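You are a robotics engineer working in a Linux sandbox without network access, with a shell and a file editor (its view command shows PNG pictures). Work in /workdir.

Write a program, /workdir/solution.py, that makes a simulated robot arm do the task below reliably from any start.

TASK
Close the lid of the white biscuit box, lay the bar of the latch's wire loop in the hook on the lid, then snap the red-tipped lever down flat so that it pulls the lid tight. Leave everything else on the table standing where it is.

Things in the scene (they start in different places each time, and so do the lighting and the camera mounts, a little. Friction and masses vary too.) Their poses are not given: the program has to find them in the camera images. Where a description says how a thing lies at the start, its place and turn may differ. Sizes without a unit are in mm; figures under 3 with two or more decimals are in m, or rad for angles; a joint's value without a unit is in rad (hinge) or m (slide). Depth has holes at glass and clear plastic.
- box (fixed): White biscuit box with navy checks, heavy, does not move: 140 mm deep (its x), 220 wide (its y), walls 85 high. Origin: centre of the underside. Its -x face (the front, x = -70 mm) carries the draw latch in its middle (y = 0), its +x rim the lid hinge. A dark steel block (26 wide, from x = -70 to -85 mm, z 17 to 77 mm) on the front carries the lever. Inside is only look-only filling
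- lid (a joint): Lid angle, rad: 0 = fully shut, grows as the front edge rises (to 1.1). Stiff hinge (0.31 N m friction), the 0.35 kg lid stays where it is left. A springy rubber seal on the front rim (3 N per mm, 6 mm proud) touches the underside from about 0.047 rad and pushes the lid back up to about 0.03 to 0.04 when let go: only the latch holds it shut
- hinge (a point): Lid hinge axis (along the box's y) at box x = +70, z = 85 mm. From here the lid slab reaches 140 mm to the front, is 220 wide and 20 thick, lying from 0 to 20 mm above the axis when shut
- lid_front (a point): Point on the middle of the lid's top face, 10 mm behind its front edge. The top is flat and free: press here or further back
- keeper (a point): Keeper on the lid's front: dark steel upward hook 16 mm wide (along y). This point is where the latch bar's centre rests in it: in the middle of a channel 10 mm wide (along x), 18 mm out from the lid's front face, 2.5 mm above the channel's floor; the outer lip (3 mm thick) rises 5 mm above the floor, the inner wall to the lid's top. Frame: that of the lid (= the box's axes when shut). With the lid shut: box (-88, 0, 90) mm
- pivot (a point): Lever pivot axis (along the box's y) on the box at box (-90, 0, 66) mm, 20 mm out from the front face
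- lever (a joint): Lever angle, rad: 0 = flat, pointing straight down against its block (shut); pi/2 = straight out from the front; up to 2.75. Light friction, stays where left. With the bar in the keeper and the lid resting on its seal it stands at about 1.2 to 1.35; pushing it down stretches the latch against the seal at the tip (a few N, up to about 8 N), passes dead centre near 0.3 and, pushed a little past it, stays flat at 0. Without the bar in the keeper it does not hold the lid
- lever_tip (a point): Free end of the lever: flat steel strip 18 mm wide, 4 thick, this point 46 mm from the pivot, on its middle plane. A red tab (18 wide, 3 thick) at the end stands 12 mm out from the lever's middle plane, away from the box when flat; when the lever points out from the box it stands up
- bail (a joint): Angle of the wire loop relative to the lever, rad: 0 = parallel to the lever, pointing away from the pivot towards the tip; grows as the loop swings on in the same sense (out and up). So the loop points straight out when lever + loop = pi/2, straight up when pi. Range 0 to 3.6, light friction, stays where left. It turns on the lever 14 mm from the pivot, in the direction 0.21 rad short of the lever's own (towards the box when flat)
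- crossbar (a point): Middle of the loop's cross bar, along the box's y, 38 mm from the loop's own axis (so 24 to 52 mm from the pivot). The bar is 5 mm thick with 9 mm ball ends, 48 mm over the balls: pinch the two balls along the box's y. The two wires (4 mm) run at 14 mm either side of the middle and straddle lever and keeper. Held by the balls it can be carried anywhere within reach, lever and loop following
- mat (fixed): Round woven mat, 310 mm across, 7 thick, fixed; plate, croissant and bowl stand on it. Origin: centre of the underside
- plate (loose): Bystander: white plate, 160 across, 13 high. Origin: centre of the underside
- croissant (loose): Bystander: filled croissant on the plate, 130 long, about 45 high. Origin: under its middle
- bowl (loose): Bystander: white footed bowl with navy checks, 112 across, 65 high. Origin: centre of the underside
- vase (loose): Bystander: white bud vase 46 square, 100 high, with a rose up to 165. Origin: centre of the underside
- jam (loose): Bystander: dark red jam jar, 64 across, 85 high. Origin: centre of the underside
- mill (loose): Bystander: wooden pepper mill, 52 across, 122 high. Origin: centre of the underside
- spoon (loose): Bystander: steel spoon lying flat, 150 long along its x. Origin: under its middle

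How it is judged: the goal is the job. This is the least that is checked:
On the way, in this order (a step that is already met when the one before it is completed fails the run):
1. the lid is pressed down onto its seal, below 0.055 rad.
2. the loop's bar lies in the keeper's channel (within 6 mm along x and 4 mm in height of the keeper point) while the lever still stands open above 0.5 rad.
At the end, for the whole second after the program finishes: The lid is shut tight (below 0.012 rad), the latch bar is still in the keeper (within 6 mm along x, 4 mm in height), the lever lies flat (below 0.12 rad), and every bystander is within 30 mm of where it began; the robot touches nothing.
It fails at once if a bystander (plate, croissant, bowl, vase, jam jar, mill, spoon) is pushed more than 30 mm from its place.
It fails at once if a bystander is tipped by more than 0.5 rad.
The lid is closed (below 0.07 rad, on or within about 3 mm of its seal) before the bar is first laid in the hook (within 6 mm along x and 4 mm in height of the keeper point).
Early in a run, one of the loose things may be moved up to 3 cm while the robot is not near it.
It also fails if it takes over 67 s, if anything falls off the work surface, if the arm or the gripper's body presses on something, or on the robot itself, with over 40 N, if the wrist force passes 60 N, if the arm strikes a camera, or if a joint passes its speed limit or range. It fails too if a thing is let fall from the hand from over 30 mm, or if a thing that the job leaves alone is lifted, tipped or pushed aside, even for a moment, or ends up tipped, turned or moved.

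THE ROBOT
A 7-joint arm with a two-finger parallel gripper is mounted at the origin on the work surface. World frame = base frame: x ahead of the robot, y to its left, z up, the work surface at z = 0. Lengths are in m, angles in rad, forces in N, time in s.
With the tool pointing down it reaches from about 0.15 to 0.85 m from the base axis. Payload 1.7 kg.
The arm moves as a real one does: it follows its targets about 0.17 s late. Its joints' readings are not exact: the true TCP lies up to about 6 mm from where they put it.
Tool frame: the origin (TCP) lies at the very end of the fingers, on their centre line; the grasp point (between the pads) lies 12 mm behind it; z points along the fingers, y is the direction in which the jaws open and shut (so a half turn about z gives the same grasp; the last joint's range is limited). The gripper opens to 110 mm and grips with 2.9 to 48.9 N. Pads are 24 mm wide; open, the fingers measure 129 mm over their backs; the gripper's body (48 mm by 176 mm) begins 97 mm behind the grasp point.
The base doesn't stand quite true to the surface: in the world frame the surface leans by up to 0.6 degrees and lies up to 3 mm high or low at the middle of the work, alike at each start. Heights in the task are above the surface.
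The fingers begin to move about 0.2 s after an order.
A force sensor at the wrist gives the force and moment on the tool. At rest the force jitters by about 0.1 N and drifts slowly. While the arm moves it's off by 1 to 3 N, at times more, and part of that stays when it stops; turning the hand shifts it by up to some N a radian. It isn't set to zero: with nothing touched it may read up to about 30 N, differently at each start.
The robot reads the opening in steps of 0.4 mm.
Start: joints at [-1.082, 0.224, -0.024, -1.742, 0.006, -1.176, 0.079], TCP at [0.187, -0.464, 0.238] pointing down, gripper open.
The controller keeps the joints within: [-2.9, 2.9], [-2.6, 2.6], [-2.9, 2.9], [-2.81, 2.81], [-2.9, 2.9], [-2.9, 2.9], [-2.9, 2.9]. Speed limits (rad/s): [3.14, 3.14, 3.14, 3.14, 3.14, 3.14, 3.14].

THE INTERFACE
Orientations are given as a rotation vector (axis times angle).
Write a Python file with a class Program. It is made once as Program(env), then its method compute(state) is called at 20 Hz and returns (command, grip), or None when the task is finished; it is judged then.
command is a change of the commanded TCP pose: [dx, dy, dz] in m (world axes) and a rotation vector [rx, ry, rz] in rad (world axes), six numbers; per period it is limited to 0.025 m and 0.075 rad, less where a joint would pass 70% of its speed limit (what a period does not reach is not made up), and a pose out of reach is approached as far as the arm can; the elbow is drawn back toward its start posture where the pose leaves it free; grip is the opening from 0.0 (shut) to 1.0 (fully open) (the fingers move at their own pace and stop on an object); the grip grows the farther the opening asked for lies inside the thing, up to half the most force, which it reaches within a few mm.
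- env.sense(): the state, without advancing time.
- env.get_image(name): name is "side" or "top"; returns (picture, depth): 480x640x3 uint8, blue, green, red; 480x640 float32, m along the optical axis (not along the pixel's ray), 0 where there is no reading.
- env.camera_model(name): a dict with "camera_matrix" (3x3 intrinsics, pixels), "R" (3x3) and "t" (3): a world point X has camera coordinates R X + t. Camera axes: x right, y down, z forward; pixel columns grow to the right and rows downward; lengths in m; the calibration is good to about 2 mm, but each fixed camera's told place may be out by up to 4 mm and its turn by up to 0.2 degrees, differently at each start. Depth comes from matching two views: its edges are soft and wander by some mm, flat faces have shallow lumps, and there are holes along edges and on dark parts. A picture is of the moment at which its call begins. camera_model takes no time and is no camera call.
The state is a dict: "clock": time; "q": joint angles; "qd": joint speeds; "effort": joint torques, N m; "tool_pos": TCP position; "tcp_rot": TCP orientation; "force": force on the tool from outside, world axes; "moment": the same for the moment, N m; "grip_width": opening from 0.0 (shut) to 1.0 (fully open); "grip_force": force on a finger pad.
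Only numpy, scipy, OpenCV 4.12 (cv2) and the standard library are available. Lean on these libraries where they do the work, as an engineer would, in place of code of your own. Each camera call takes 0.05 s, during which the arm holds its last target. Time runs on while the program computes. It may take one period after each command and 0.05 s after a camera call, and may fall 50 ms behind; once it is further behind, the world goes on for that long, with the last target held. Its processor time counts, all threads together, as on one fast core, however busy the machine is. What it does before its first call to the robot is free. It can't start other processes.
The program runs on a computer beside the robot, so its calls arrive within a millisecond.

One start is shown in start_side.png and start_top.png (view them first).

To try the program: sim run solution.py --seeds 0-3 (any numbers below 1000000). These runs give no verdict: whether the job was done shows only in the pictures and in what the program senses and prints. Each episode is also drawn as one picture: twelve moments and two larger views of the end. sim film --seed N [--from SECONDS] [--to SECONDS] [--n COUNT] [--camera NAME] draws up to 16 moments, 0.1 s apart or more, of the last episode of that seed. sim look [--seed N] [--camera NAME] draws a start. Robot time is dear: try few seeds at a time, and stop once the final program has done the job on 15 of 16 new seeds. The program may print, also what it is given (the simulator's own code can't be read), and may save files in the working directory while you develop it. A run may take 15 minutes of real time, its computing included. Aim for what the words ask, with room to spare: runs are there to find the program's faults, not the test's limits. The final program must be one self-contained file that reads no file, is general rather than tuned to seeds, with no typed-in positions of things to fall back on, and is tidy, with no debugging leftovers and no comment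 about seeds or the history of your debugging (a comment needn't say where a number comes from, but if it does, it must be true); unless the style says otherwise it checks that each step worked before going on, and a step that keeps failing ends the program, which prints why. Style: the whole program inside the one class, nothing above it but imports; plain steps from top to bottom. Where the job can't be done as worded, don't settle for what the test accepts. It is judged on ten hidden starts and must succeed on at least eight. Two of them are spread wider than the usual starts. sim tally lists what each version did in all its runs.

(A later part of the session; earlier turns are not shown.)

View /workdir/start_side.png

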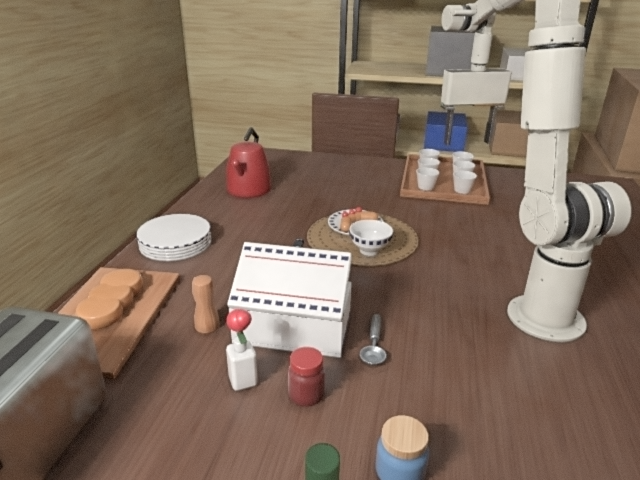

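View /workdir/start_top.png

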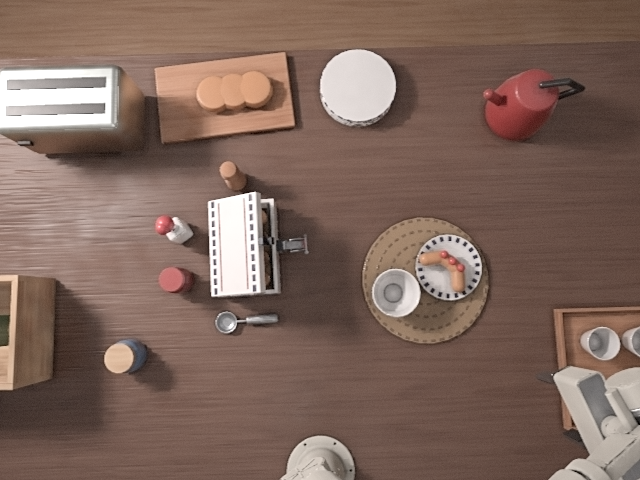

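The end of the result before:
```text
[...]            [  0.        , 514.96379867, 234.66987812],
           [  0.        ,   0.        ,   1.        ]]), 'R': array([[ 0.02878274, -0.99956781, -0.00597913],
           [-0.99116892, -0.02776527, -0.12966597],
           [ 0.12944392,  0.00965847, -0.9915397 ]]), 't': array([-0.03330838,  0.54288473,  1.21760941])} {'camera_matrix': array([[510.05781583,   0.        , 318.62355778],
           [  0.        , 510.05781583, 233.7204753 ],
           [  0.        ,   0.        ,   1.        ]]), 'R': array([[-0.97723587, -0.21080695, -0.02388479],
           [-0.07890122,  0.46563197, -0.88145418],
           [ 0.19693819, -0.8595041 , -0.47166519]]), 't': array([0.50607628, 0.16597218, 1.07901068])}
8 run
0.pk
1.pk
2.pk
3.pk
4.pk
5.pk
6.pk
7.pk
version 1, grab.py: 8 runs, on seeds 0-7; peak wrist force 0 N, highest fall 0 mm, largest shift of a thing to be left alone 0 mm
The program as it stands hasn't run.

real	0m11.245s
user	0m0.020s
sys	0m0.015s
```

```bash
cd /workdir; cat > v.py <<'E'
import pickle,cv2,numpy as np
rows=[];rows2=[]
for k in range(8):
    d=pickle.load(open(f'data/{k}.pk','rb'))
    im,dep=d['top'][0]; m=d['top_m']
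    u,v=np.meshgrid(np.arange(640),np.arange(480))
    P=(np.dstack([u,v,np.ones_like(u)])@np.linalg.inv(m['camera_matrix']).T*dep[...,None]-m['t'])@m['R']
    z=cv2.applyColorMap(np.clip(P[...,2]/0.2*255,0,255).astype(np.uint8),cv2.COLORMAP_TURBO); z[dep==0]=0
    c=lambda a:cv2.resize(a[160:320,190:350],None,fx=3,fy=3,interpolation=cv2.INTER_CUBIC)
    rows.append(np.vstack([c(im),c(z)]))
    print(np.abs(im.astype(float)-d['top'][1][0]).mean(), np.median(np.abs(dep-d['top'][1][1])))
cv2.imwrite('a.png',np.hstack(rows[:4]));cv2.imwrite('b.png',np.hstack(rows[4:]))
E
python3 v.py
```

View /workdir/a.png

View /workdir/b.png

```text
2.171089409722222 0.0028003454
2.3731792534722222 0.0027697086
2.2378168402777776 0.0027045012
2.315260416666667 0.0028231144
2.5067730034722224 0.0028476715
2.428390842013889 0.0027247667
2.2010796440972222 0.002871573
2.279543185763889 0.0028243065
```

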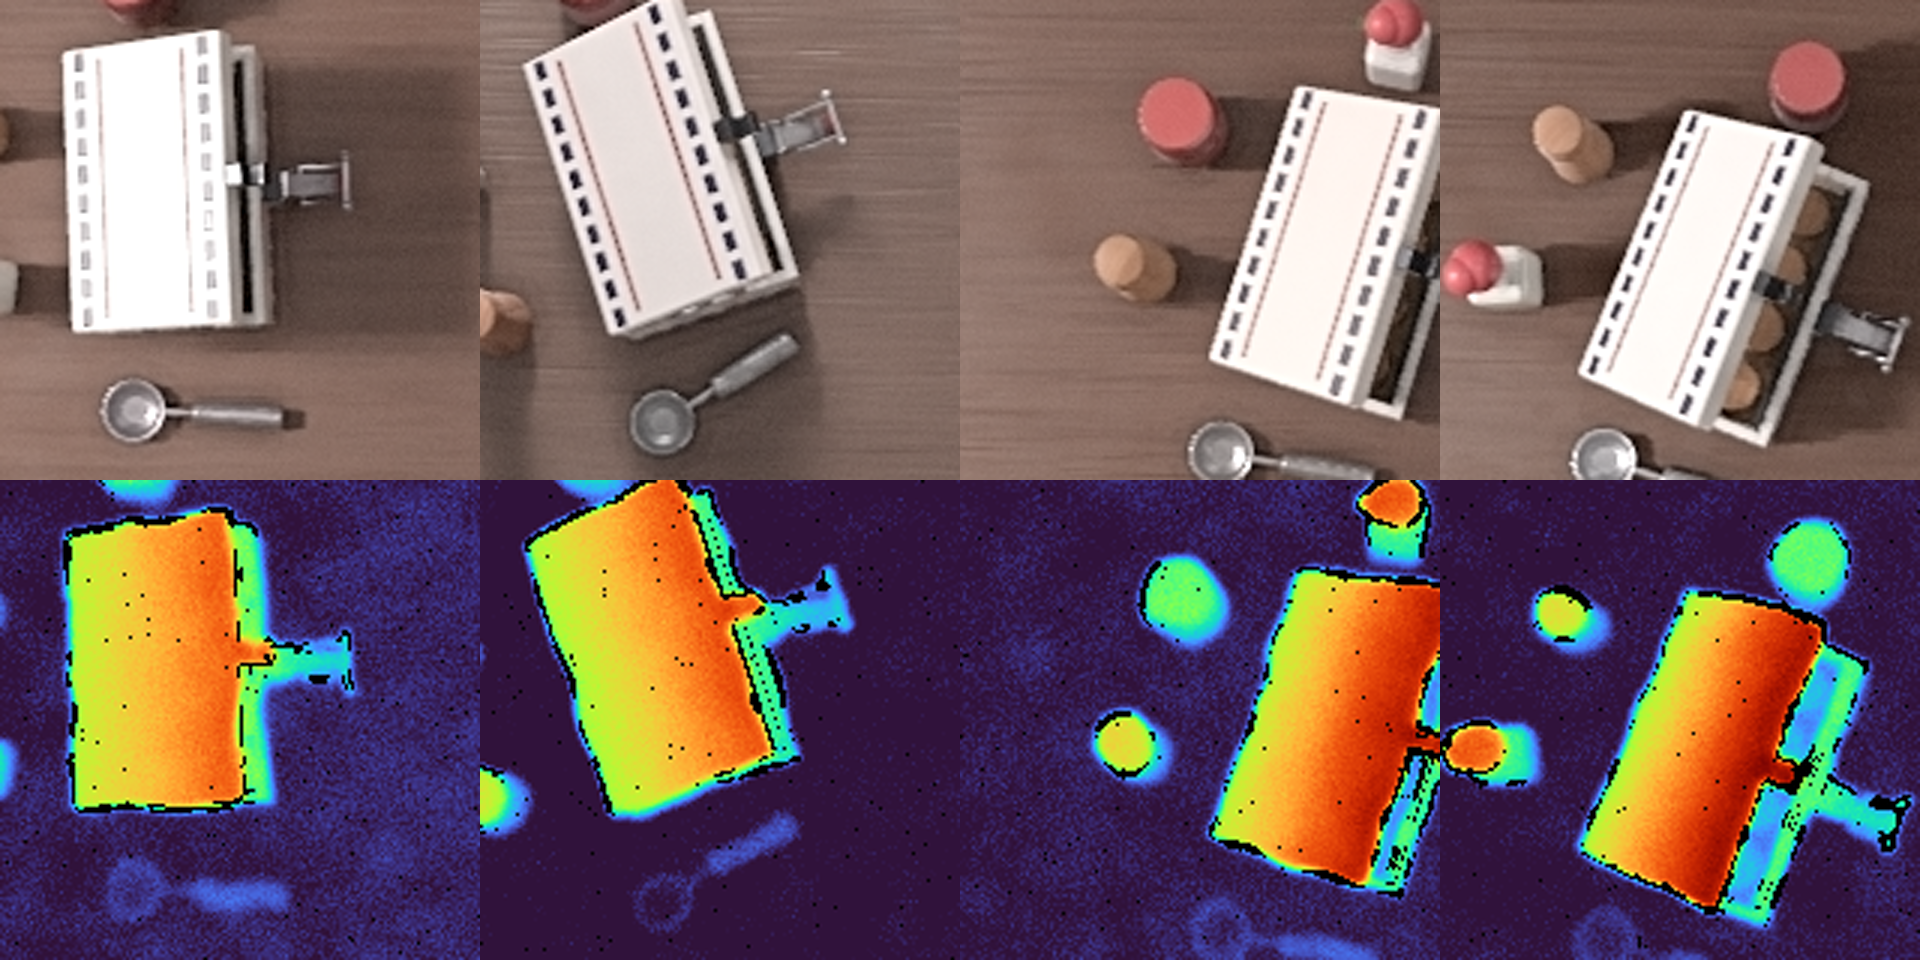

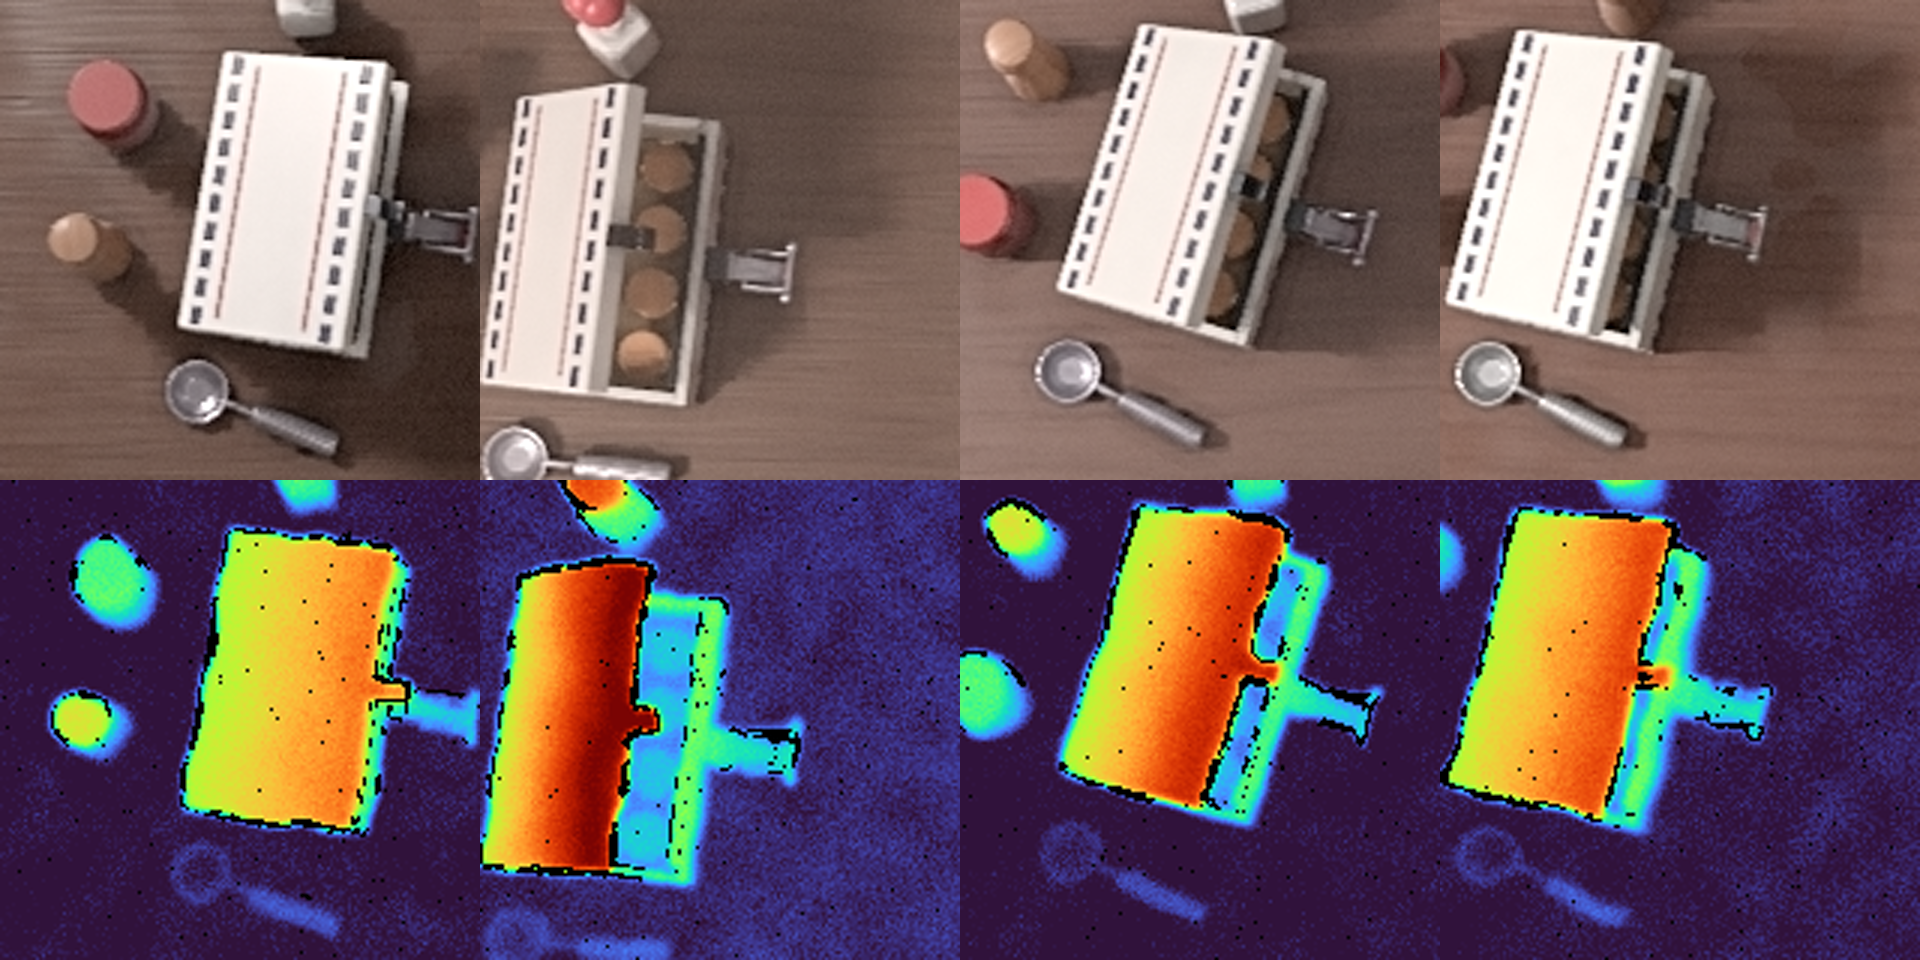

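```bash
cd /workdir; cat > per.py <<'E'
import pickle,cv2,numpy as np,time
from scipy import ndimage, optimize
from scipy.spatial.transform import Rotation
class V:
    def cloud(s,depth,cam):
        v,u=np.indices(depth.shape)
        rays=np.dstack([u,v,np.ones_like(u)])@np.linalg.inv(cam['camera_matrix']).T
        return (rays*depth[...,None]-cam['t'])@cam['R']
    def project(s,p,cam):
        q=(p@cam['R'].T+cam['t'])@cam['camera_matrix'].T
        return q[...,:2]/q[...,2:]
    def sample(s,img,p,cam):
        uv=s.project(p,cam)
        return ndimage.map_coordinates(img,[uv[...,1],uv[...,0]],order=1,mode='nearest')
    def find(s,pic,depth,cam):
        P=s.cloud(depth,cam)
        pale=(pic.min(2)>0.72*pic.max(2))&(pic.min(2)>110)
        m=pale&(depth>0)&(P[...,2]>0.095)&(P[...,2]<0.25)
        m=cv2.morphologyEx(m.astype(np.uint8),cv2.MORPH_CLOSE,np.ones((3,3)))
        m=cv2.morphologyEx(ndimage.binary_fill_holes(m).astype(np.uint8),cv2.MORPH_OPEN,np.ones((5,5)))
        lab,n=ndimage.label(m)
        for i in range(1,n+1):
            r=lab==i
            if r.sum()<1000: continue
            core=ndimage.binary_erosion(r,iterations=5)&(depth>0)
            if core.sum()<200: continue
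            p=P[core];c=p.mean(0);u,sv,vt=np.linalg.svd(p-c,full_matrices=False)
            nn=vt[2]*np.sign(vt[2,2])
            eye=-cam['t']@cam['R']
            v_,u_=np.nonzero(r)
            rays=np.c_[u_,v_,np.ones_like(u_)]@np.linalg.inv(cam['camera_matrix']).T@cam['R']
            q=eye+rays*((c-eye)@nn/(rays@nn))[:,None]
            (a,b),(w,h),ang=cv2.minAreaRect(((q-c)@vt[:2].T*1000).astype(np.float32))
            print('  ',r.sum(),c.round(3),'rms',(sv[2]/len(p)**.5*1000).round(1),round(w),round(h),'tilt',np.arccos(nn[2]).round(3),'dir',np.arctan2(nn[1],nn[0]).round(3))
        return m
if __name__=='__main__':
  ms=[]
  for k in range(8):
    d=pickle.load(open(f'data/{k}.pk','rb'))
    pic=np.mean([x[0] for x in d['top']],0); ds=np.array([x[1] for x in d['top']]); dep=ds.sum(0)/np.maximum((ds>0).sum(0),1)
    print(k); m=V().find(pic,dep,d['top_m'])
    P=V().cloud(dep,d['top_m']); t=P[(np.abs(P[...,2])<0.015)&(np.hypot(P[...,0]-.43,P[...,1]-.05)<.3)]
    print('  table',np.linalg.lstsq(np.c_[t[:,:2]-[.43,.05],np.ones(len(t))],t[:,2],rcond=None)[0].round(4),np.median(t[:,2]))
    o=pic.copy();o[m>0,1]=0;ms.append(o)
  cv2.imwrite('a.png',np.vstack([np.hstack(ms[:3]),np.hstack(ms[3:6]),np.hstack(ms[5:])]))
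E
python3 per.py
```

View /workdir/a.png

```text
0
   7434 [0.853 0.553 0.183] rms 1.6 146 266 tilt 0.01 dir 2.162
   5124 [0.537 0.142 0.137] rms 1.5 147 219 tilt 0.412 dir 1.633
  table [-0.0009 -0.0125  0.0046] 0.004556752835486249
1
   5000 [0.851 0.525 0.18 ] rms 1.5 236 149 tilt 0.005 dir -0.759
   5367 [0.573 0.122 0.137] rms 1.4 146 222 tilt 0.483 dir 1.909
  table [ 0.0029 -0.0053 -0.0022] -0.0026827527705006946
2
   7498 [0.855 0.556 0.184] rms 1.6 148 268 tilt 0.008 dir 2.571
   5054 [0.504 0.004 0.153] rms 1.4 150 221 tilt 0.632 dir 1.275
  table [ 0.0005 -0.0057  0.0029] 0.0026099238511979274
3
   8049 [0.853 0.553 0.181] rms 2.4 166 269 tilt 0.019 dir 2.82
   4526 [0.495 0.062 0.156] rms 1.3 219 156 tilt 0.704 dir 1.201
  table [-0.0003 -0.0126  0.0014] 0.000849917392133229
4
   7152 [0.857 0.549 0.181] rms 1.8 147 257 tilt 0.009 dir 1.567
   5000 [0.541 0.036 0.131] rms 1.5 219 145 tilt 0.387 dir 1.399
  table [ 0.0016 -0.007   0.    ] -0.0002720619483272174
5
   5496 [0.817 0.536 0.184] rms 3.2 157 246 tilt 0.065 dir 2.856
   3952 [0.524 0.178 0.167] rms 1.7 222 159 tilt 0.809 dir 1.484
  table [ 0.0019 -0.0095  0.0059] 0.005859240798417317
6
   6003 [0.833 0.543 0.18 ] rms 1.8 149 246 tilt 0.019 dir 2.581
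   4440 [0.587 0.09  0.148] rms 1.4 220 153 tilt 0.635 dir 1.255
  table [ 0.0041 -0.0082 -0.0009] -0.0013803020042476662
7
   7823 [0.847 0.556 0.183] rms 2.4 268 163 tilt 0.03 dir 2.989
   4893 [0.558 0.187 0.141] rms 1.4 147 221 tilt 0.476 dir 1.372
  table [ 0.0033 -0.0106  0.002 ] 0.0018549538457094442
[ WARN:0@1.300] global loadsave.cpp:1063 imwrite_ Unsupported depth image for selected encoder is fallbacked to CV_8U.
```

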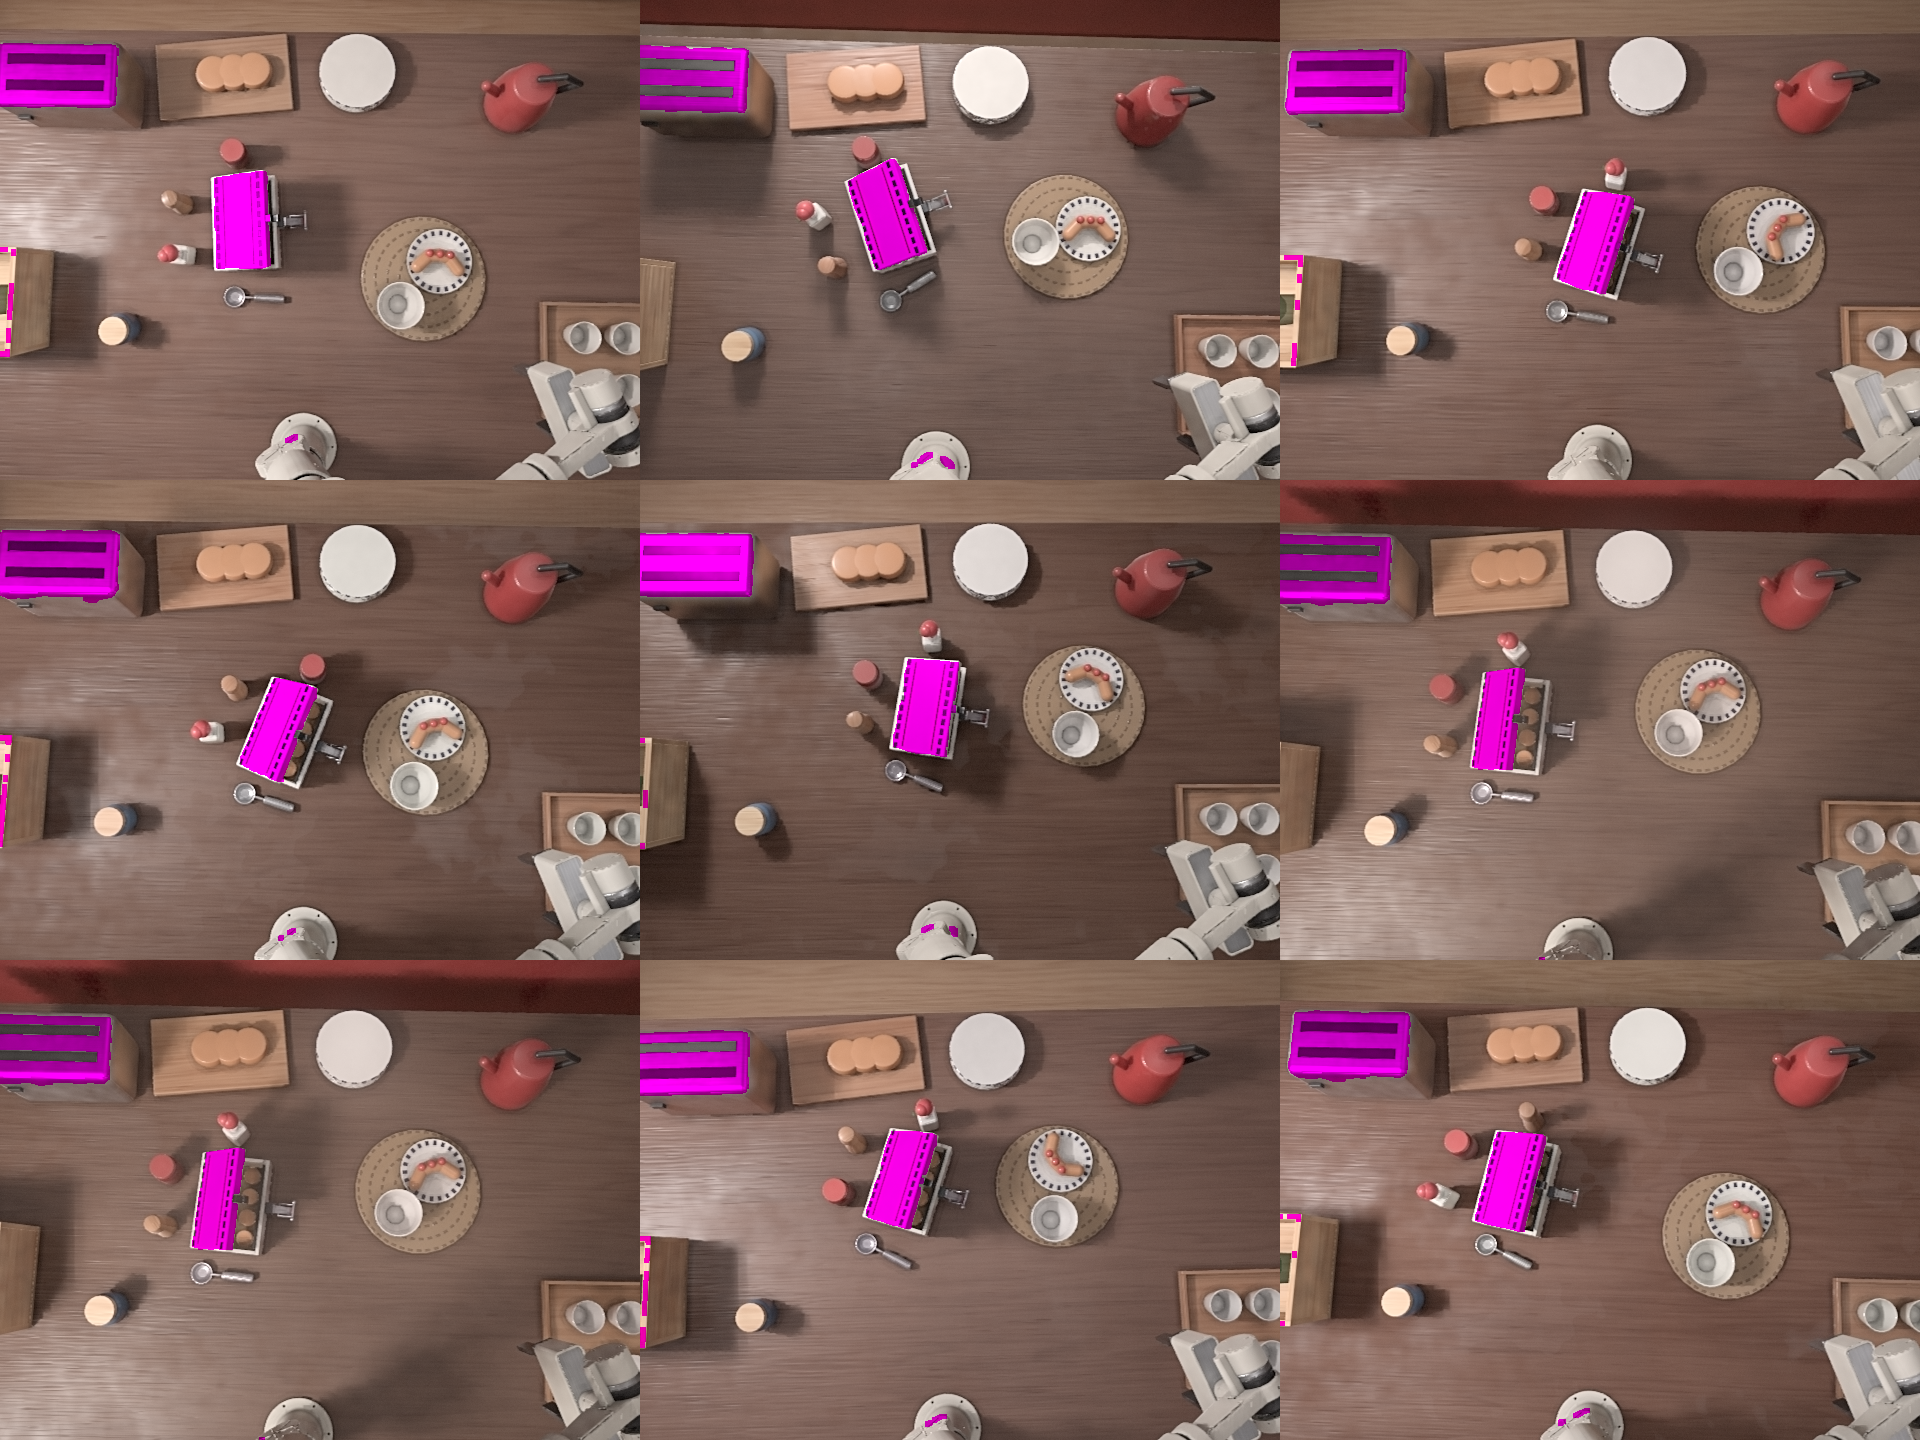

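```bash
cd /workdir; cat > per2.py <<'E'
from per import *
class W(V):
    def world(s,box,p):
        c,n=np.cos(box[3]),np.sin(box[3])
        return np.asarray(p)@np.array([[c,n,0],[-n,c,0],[0,0,1]])+box[:3]
    def on_lid(s,ang,r,y,h=0.02):
        r,y=np.broadcast_arrays(r,y)
        return np.stack([0.07-r*np.cos(ang)+h*np.sin(ang),y,0.085+r*np.sin(ang)+h*np.cos(ang)],-1)
    def coarse(s,pic,depth,cam):
        P=s.cloud(depth,cam)
        pale=(pic.min(2)>0.72*pic.max(2))&(pic.min(2)>110)
        m=pale&(depth>0)&(P[...,2]>0.095)&(P[...,2]<0.25)
        m=cv2.morphologyEx(m.astype(np.uint8),cv2.MORPH_CLOSE,np.ones((3,3)))
        m=cv2.morphologyEx(ndimage.binary_fill_holes(m).astype(np.uint8),cv2.MORPH_OPEN,np.ones((5,5)))
        lab,n=ndimage.label(m)
        for i in range(1,n+1):
            r=lab==i
            if r.sum()<1000: continue
            core=ndimage.binary_erosion(r,iterations=5)&(depth>0)
            if core.sum()<200: continue
            p=P[core];c=p.mean(0);u,sv,vt=np.linalg.svd(p-c,full_matrices=False)
            nn=vt[2]*np.sign(vt[2,2]); ang=np.arccos(nn[2])
            if ang<.2: continue
            yaw=np.arctan2(nn[1],nn[0])
            box=np.array([0,0,0,yaw]);box[:3]=c-s.world(box,s.on_lid(ang,.07,0))
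            return box,ang,p
    def refine(s,box,ang,pts,pic,cam):
        g=pic.min(2)
        off=np.arange(-.012,.01201,.0005)
        for it in range(3):
            A=[];b=[]
            for kind,lo,hi in [('b',-.1,-.05),('b',-.05,0),('b',0,.05),('b',.05,.1),(1,.03,.07),(1,.07,.11),(-1,.03,.07),(-1,.07,.11)]:
                t=np.linspace(lo,hi,20)[:,None]
                p=s.on_lid(ang,-off,t) if kind=='b' else s.on_lid(ang,t,kind*(.11+off))
                prof=s.sample(g,s.world(box,p),cam).mean(0)
                e=off[np.argmin(ndimage.gaussian_filter1d(prof,2,order=1))]
                mid=p[:,len(off)//2].mean(0)
                if kind=='b': A.append([1,0,-mid[1]]);b.append(e/np.cos(ang))
                else: A.append([0,kind,kind*mid[0]]);b.append(e)
            A=np.array(A);b=np.array(b)
            d=np.linalg.lstsq(A,b,rcond=None)[0]
            box=np.r_[s.world(box,[d[0],d[1],0]),box[3]+d[2]]
            nrm=s.world(box,[np.sin(ang),0,np.cos(ang)])-box[:3]
            box[2]+=((pts.mean(0)-s.world(box,s.on_lid(ang,.07,0)))@nrm)/nrm[2]
        print((b*1000).round(1),box.round(4),ang.round(3))
        return box
if __name__=='__main__':
  rows=[]
  for k in range(8):
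    d=pickle.load(open(f'data/{k}.pk','rb'));cam=d['top_m']
    pic=np.mean([x[0] for x in d['top']],0); ds=np.array([x[1] for x in d['top']]); dep=ds.sum(0)/np.maximum((ds>0).sum(0),1)
    w=W();box,ang,p=w.coarse(pic,dep,cam);print(k,box.round(4))
    box=w.refine(box,ang,p,pic,cam)
    X,Y=np.meshgrid(np.arange(-.17,-.05,.00025),np.arange(-.045,.045,.00025))
    Q=w.world(box,np.dstack([X,Y,0*X+.062]))
    im=np.dstack([w.sample(pic[...,c],Q,cam) for c in range(3)]).astype(np.uint8)
    P=w.cloud(dep,cam);uv=w.project(Q,cam).round().astype(int)
    z=P[uv[...,1],uv[...,0],2]-box[2];z[dep[uv[...,1],uv[...,0]]==0]=np.nan
    zi=cv2.applyColorMap(np.clip(np.nan_to_num(z)/0.1*255,0,255).astype(np.uint8),cv2.COLORMAP_TURBO)
    for o in (90,140): cv2.line(im,((170-o)*4,0),((170-o)*4,60),(0,255,0))
    cv2.line(im,(0,180),(30,180),(0,255,0))
    print('   z',[int(np.nan_to_num(np.nanmedian(z[155:205,(170-o)*4])*1000)) for o in range(80,152,3)])
    rows.append(np.vstack([im,zi]))
  cv2.imwrite('a.png',np.vstack([np.hstack(rows[:4]),np.hstack(rows[4:])]))
E
python3 per2.py
```

View /workdir/a.png

```text
0 [0.5381 0.1283 0.0055 1.6334]
[0.  0.  0.  0.5 0.  0.5 0.  0. ] [5.381e-01 1.389e-01 9.000e-04 1.635e+00] 0.412
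   z [83, 80, 78, 75, 72, 70, 69, 67, 65, 65, 63, 63, 59, 58, 56, 57, 55, 55, 57, 59, 45, 24, 12, 3]
1 [5.7870e-01 1.0570e-01 1.8000e-03 1.9092e+00]
[ 0.6  0.6  1.1  1.1 -0.5 -1.  -0.5 -0.5] [ 0.5786  0.1145 -0.0026  1.912 ] 0.483
   z [76, 75, 70, 67, 69, 68, 65, 63, 60, 59, 56, 56, 51, 51, 44, 47, 44, 42, 52, 56, 50, 29, 10, 2]
2 [ 0.497  -0.0198  0.0102  1.2751]
[-1.9 -1.2 -1.2 -0.6  0.   0.   0.   0. ] [ 0.4968 -0.0233  0.0126  1.2642] 0.632
   z [58, 57, 57, 55, 53, 52, 52, 52, 49, 50, 49, 48, 49, 50, 53, 55, 43, 31, 3, -6, -8, -6, -8, -7]
3 [0.4841 0.0345 0.0106 1.2014]
[-2.  -2.6 -2.6 -3.3  0.5  0.5  0.5  0.5] [0.4836 0.0306 0.0138 1.213 ] 0.704
   z [54, 54, 52, 52, 52, 49, 49, 50, 47, 47, 48, 49, 49, 54, 47, 17, -4, -13, -12, -11, -12, -13, -13, -14]
4 [0.5393 0.0236 0.0015 1.3993]
[0.5 0.5 0.5 0.  0.  1.  0.5 0.5] [ 0.5428  0.0309 -0.0017  1.409 ] 0.387
   z [85, 72, 110, 64, 67, 65, 62, 61, 61, 56, 57, 55, 56, 51, 54, 52, 50, 52, 53, 56, 55, 40, 15, 2]
5 [0.5205 0.142  0.0177 1.4842]
[ 5.1  5.8  6.5  7.2 -0.5  0.  -1.  -0.5] [0.5221 0.1477 0.0116 1.4743] 0.809
   z [60, 57, 55, 52, 54, 54, 53, 50, 51, 50, 48, 49, 48, 49, 52, 56, 53, 35, 5, -3, -3, -6, -5, -8]
6 [0.579  0.0658 0.0057 1.2547]
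[-1.2 -1.2 -1.9 -1.9  0.   0.5  0.   0.5] [0.5796 0.0617 0.0084 1.2633] 0.635
   z [54, 54, 53, 50, 49, 49, 44, 46, 43, 43, 41, 41, 44, 45, 31, 4, -3, -11, -11, -10, -10, -10, -9, -8]
7 [0.5548 0.1707 0.0065 1.3717]
[1.1 0.6 0.6 0.6 0.5 0.5 0.  0.5] [5.5790e-01 1.8060e-01 1.2000e-03 1.3747e+00] 0.476
   z [75, 73, 69, 68, 68, 68, 64, 65, 64, 63, 63, 61, 60, 61, 60, 61, 60, 63, 65, 64, 50, 30, 10, 0]
```

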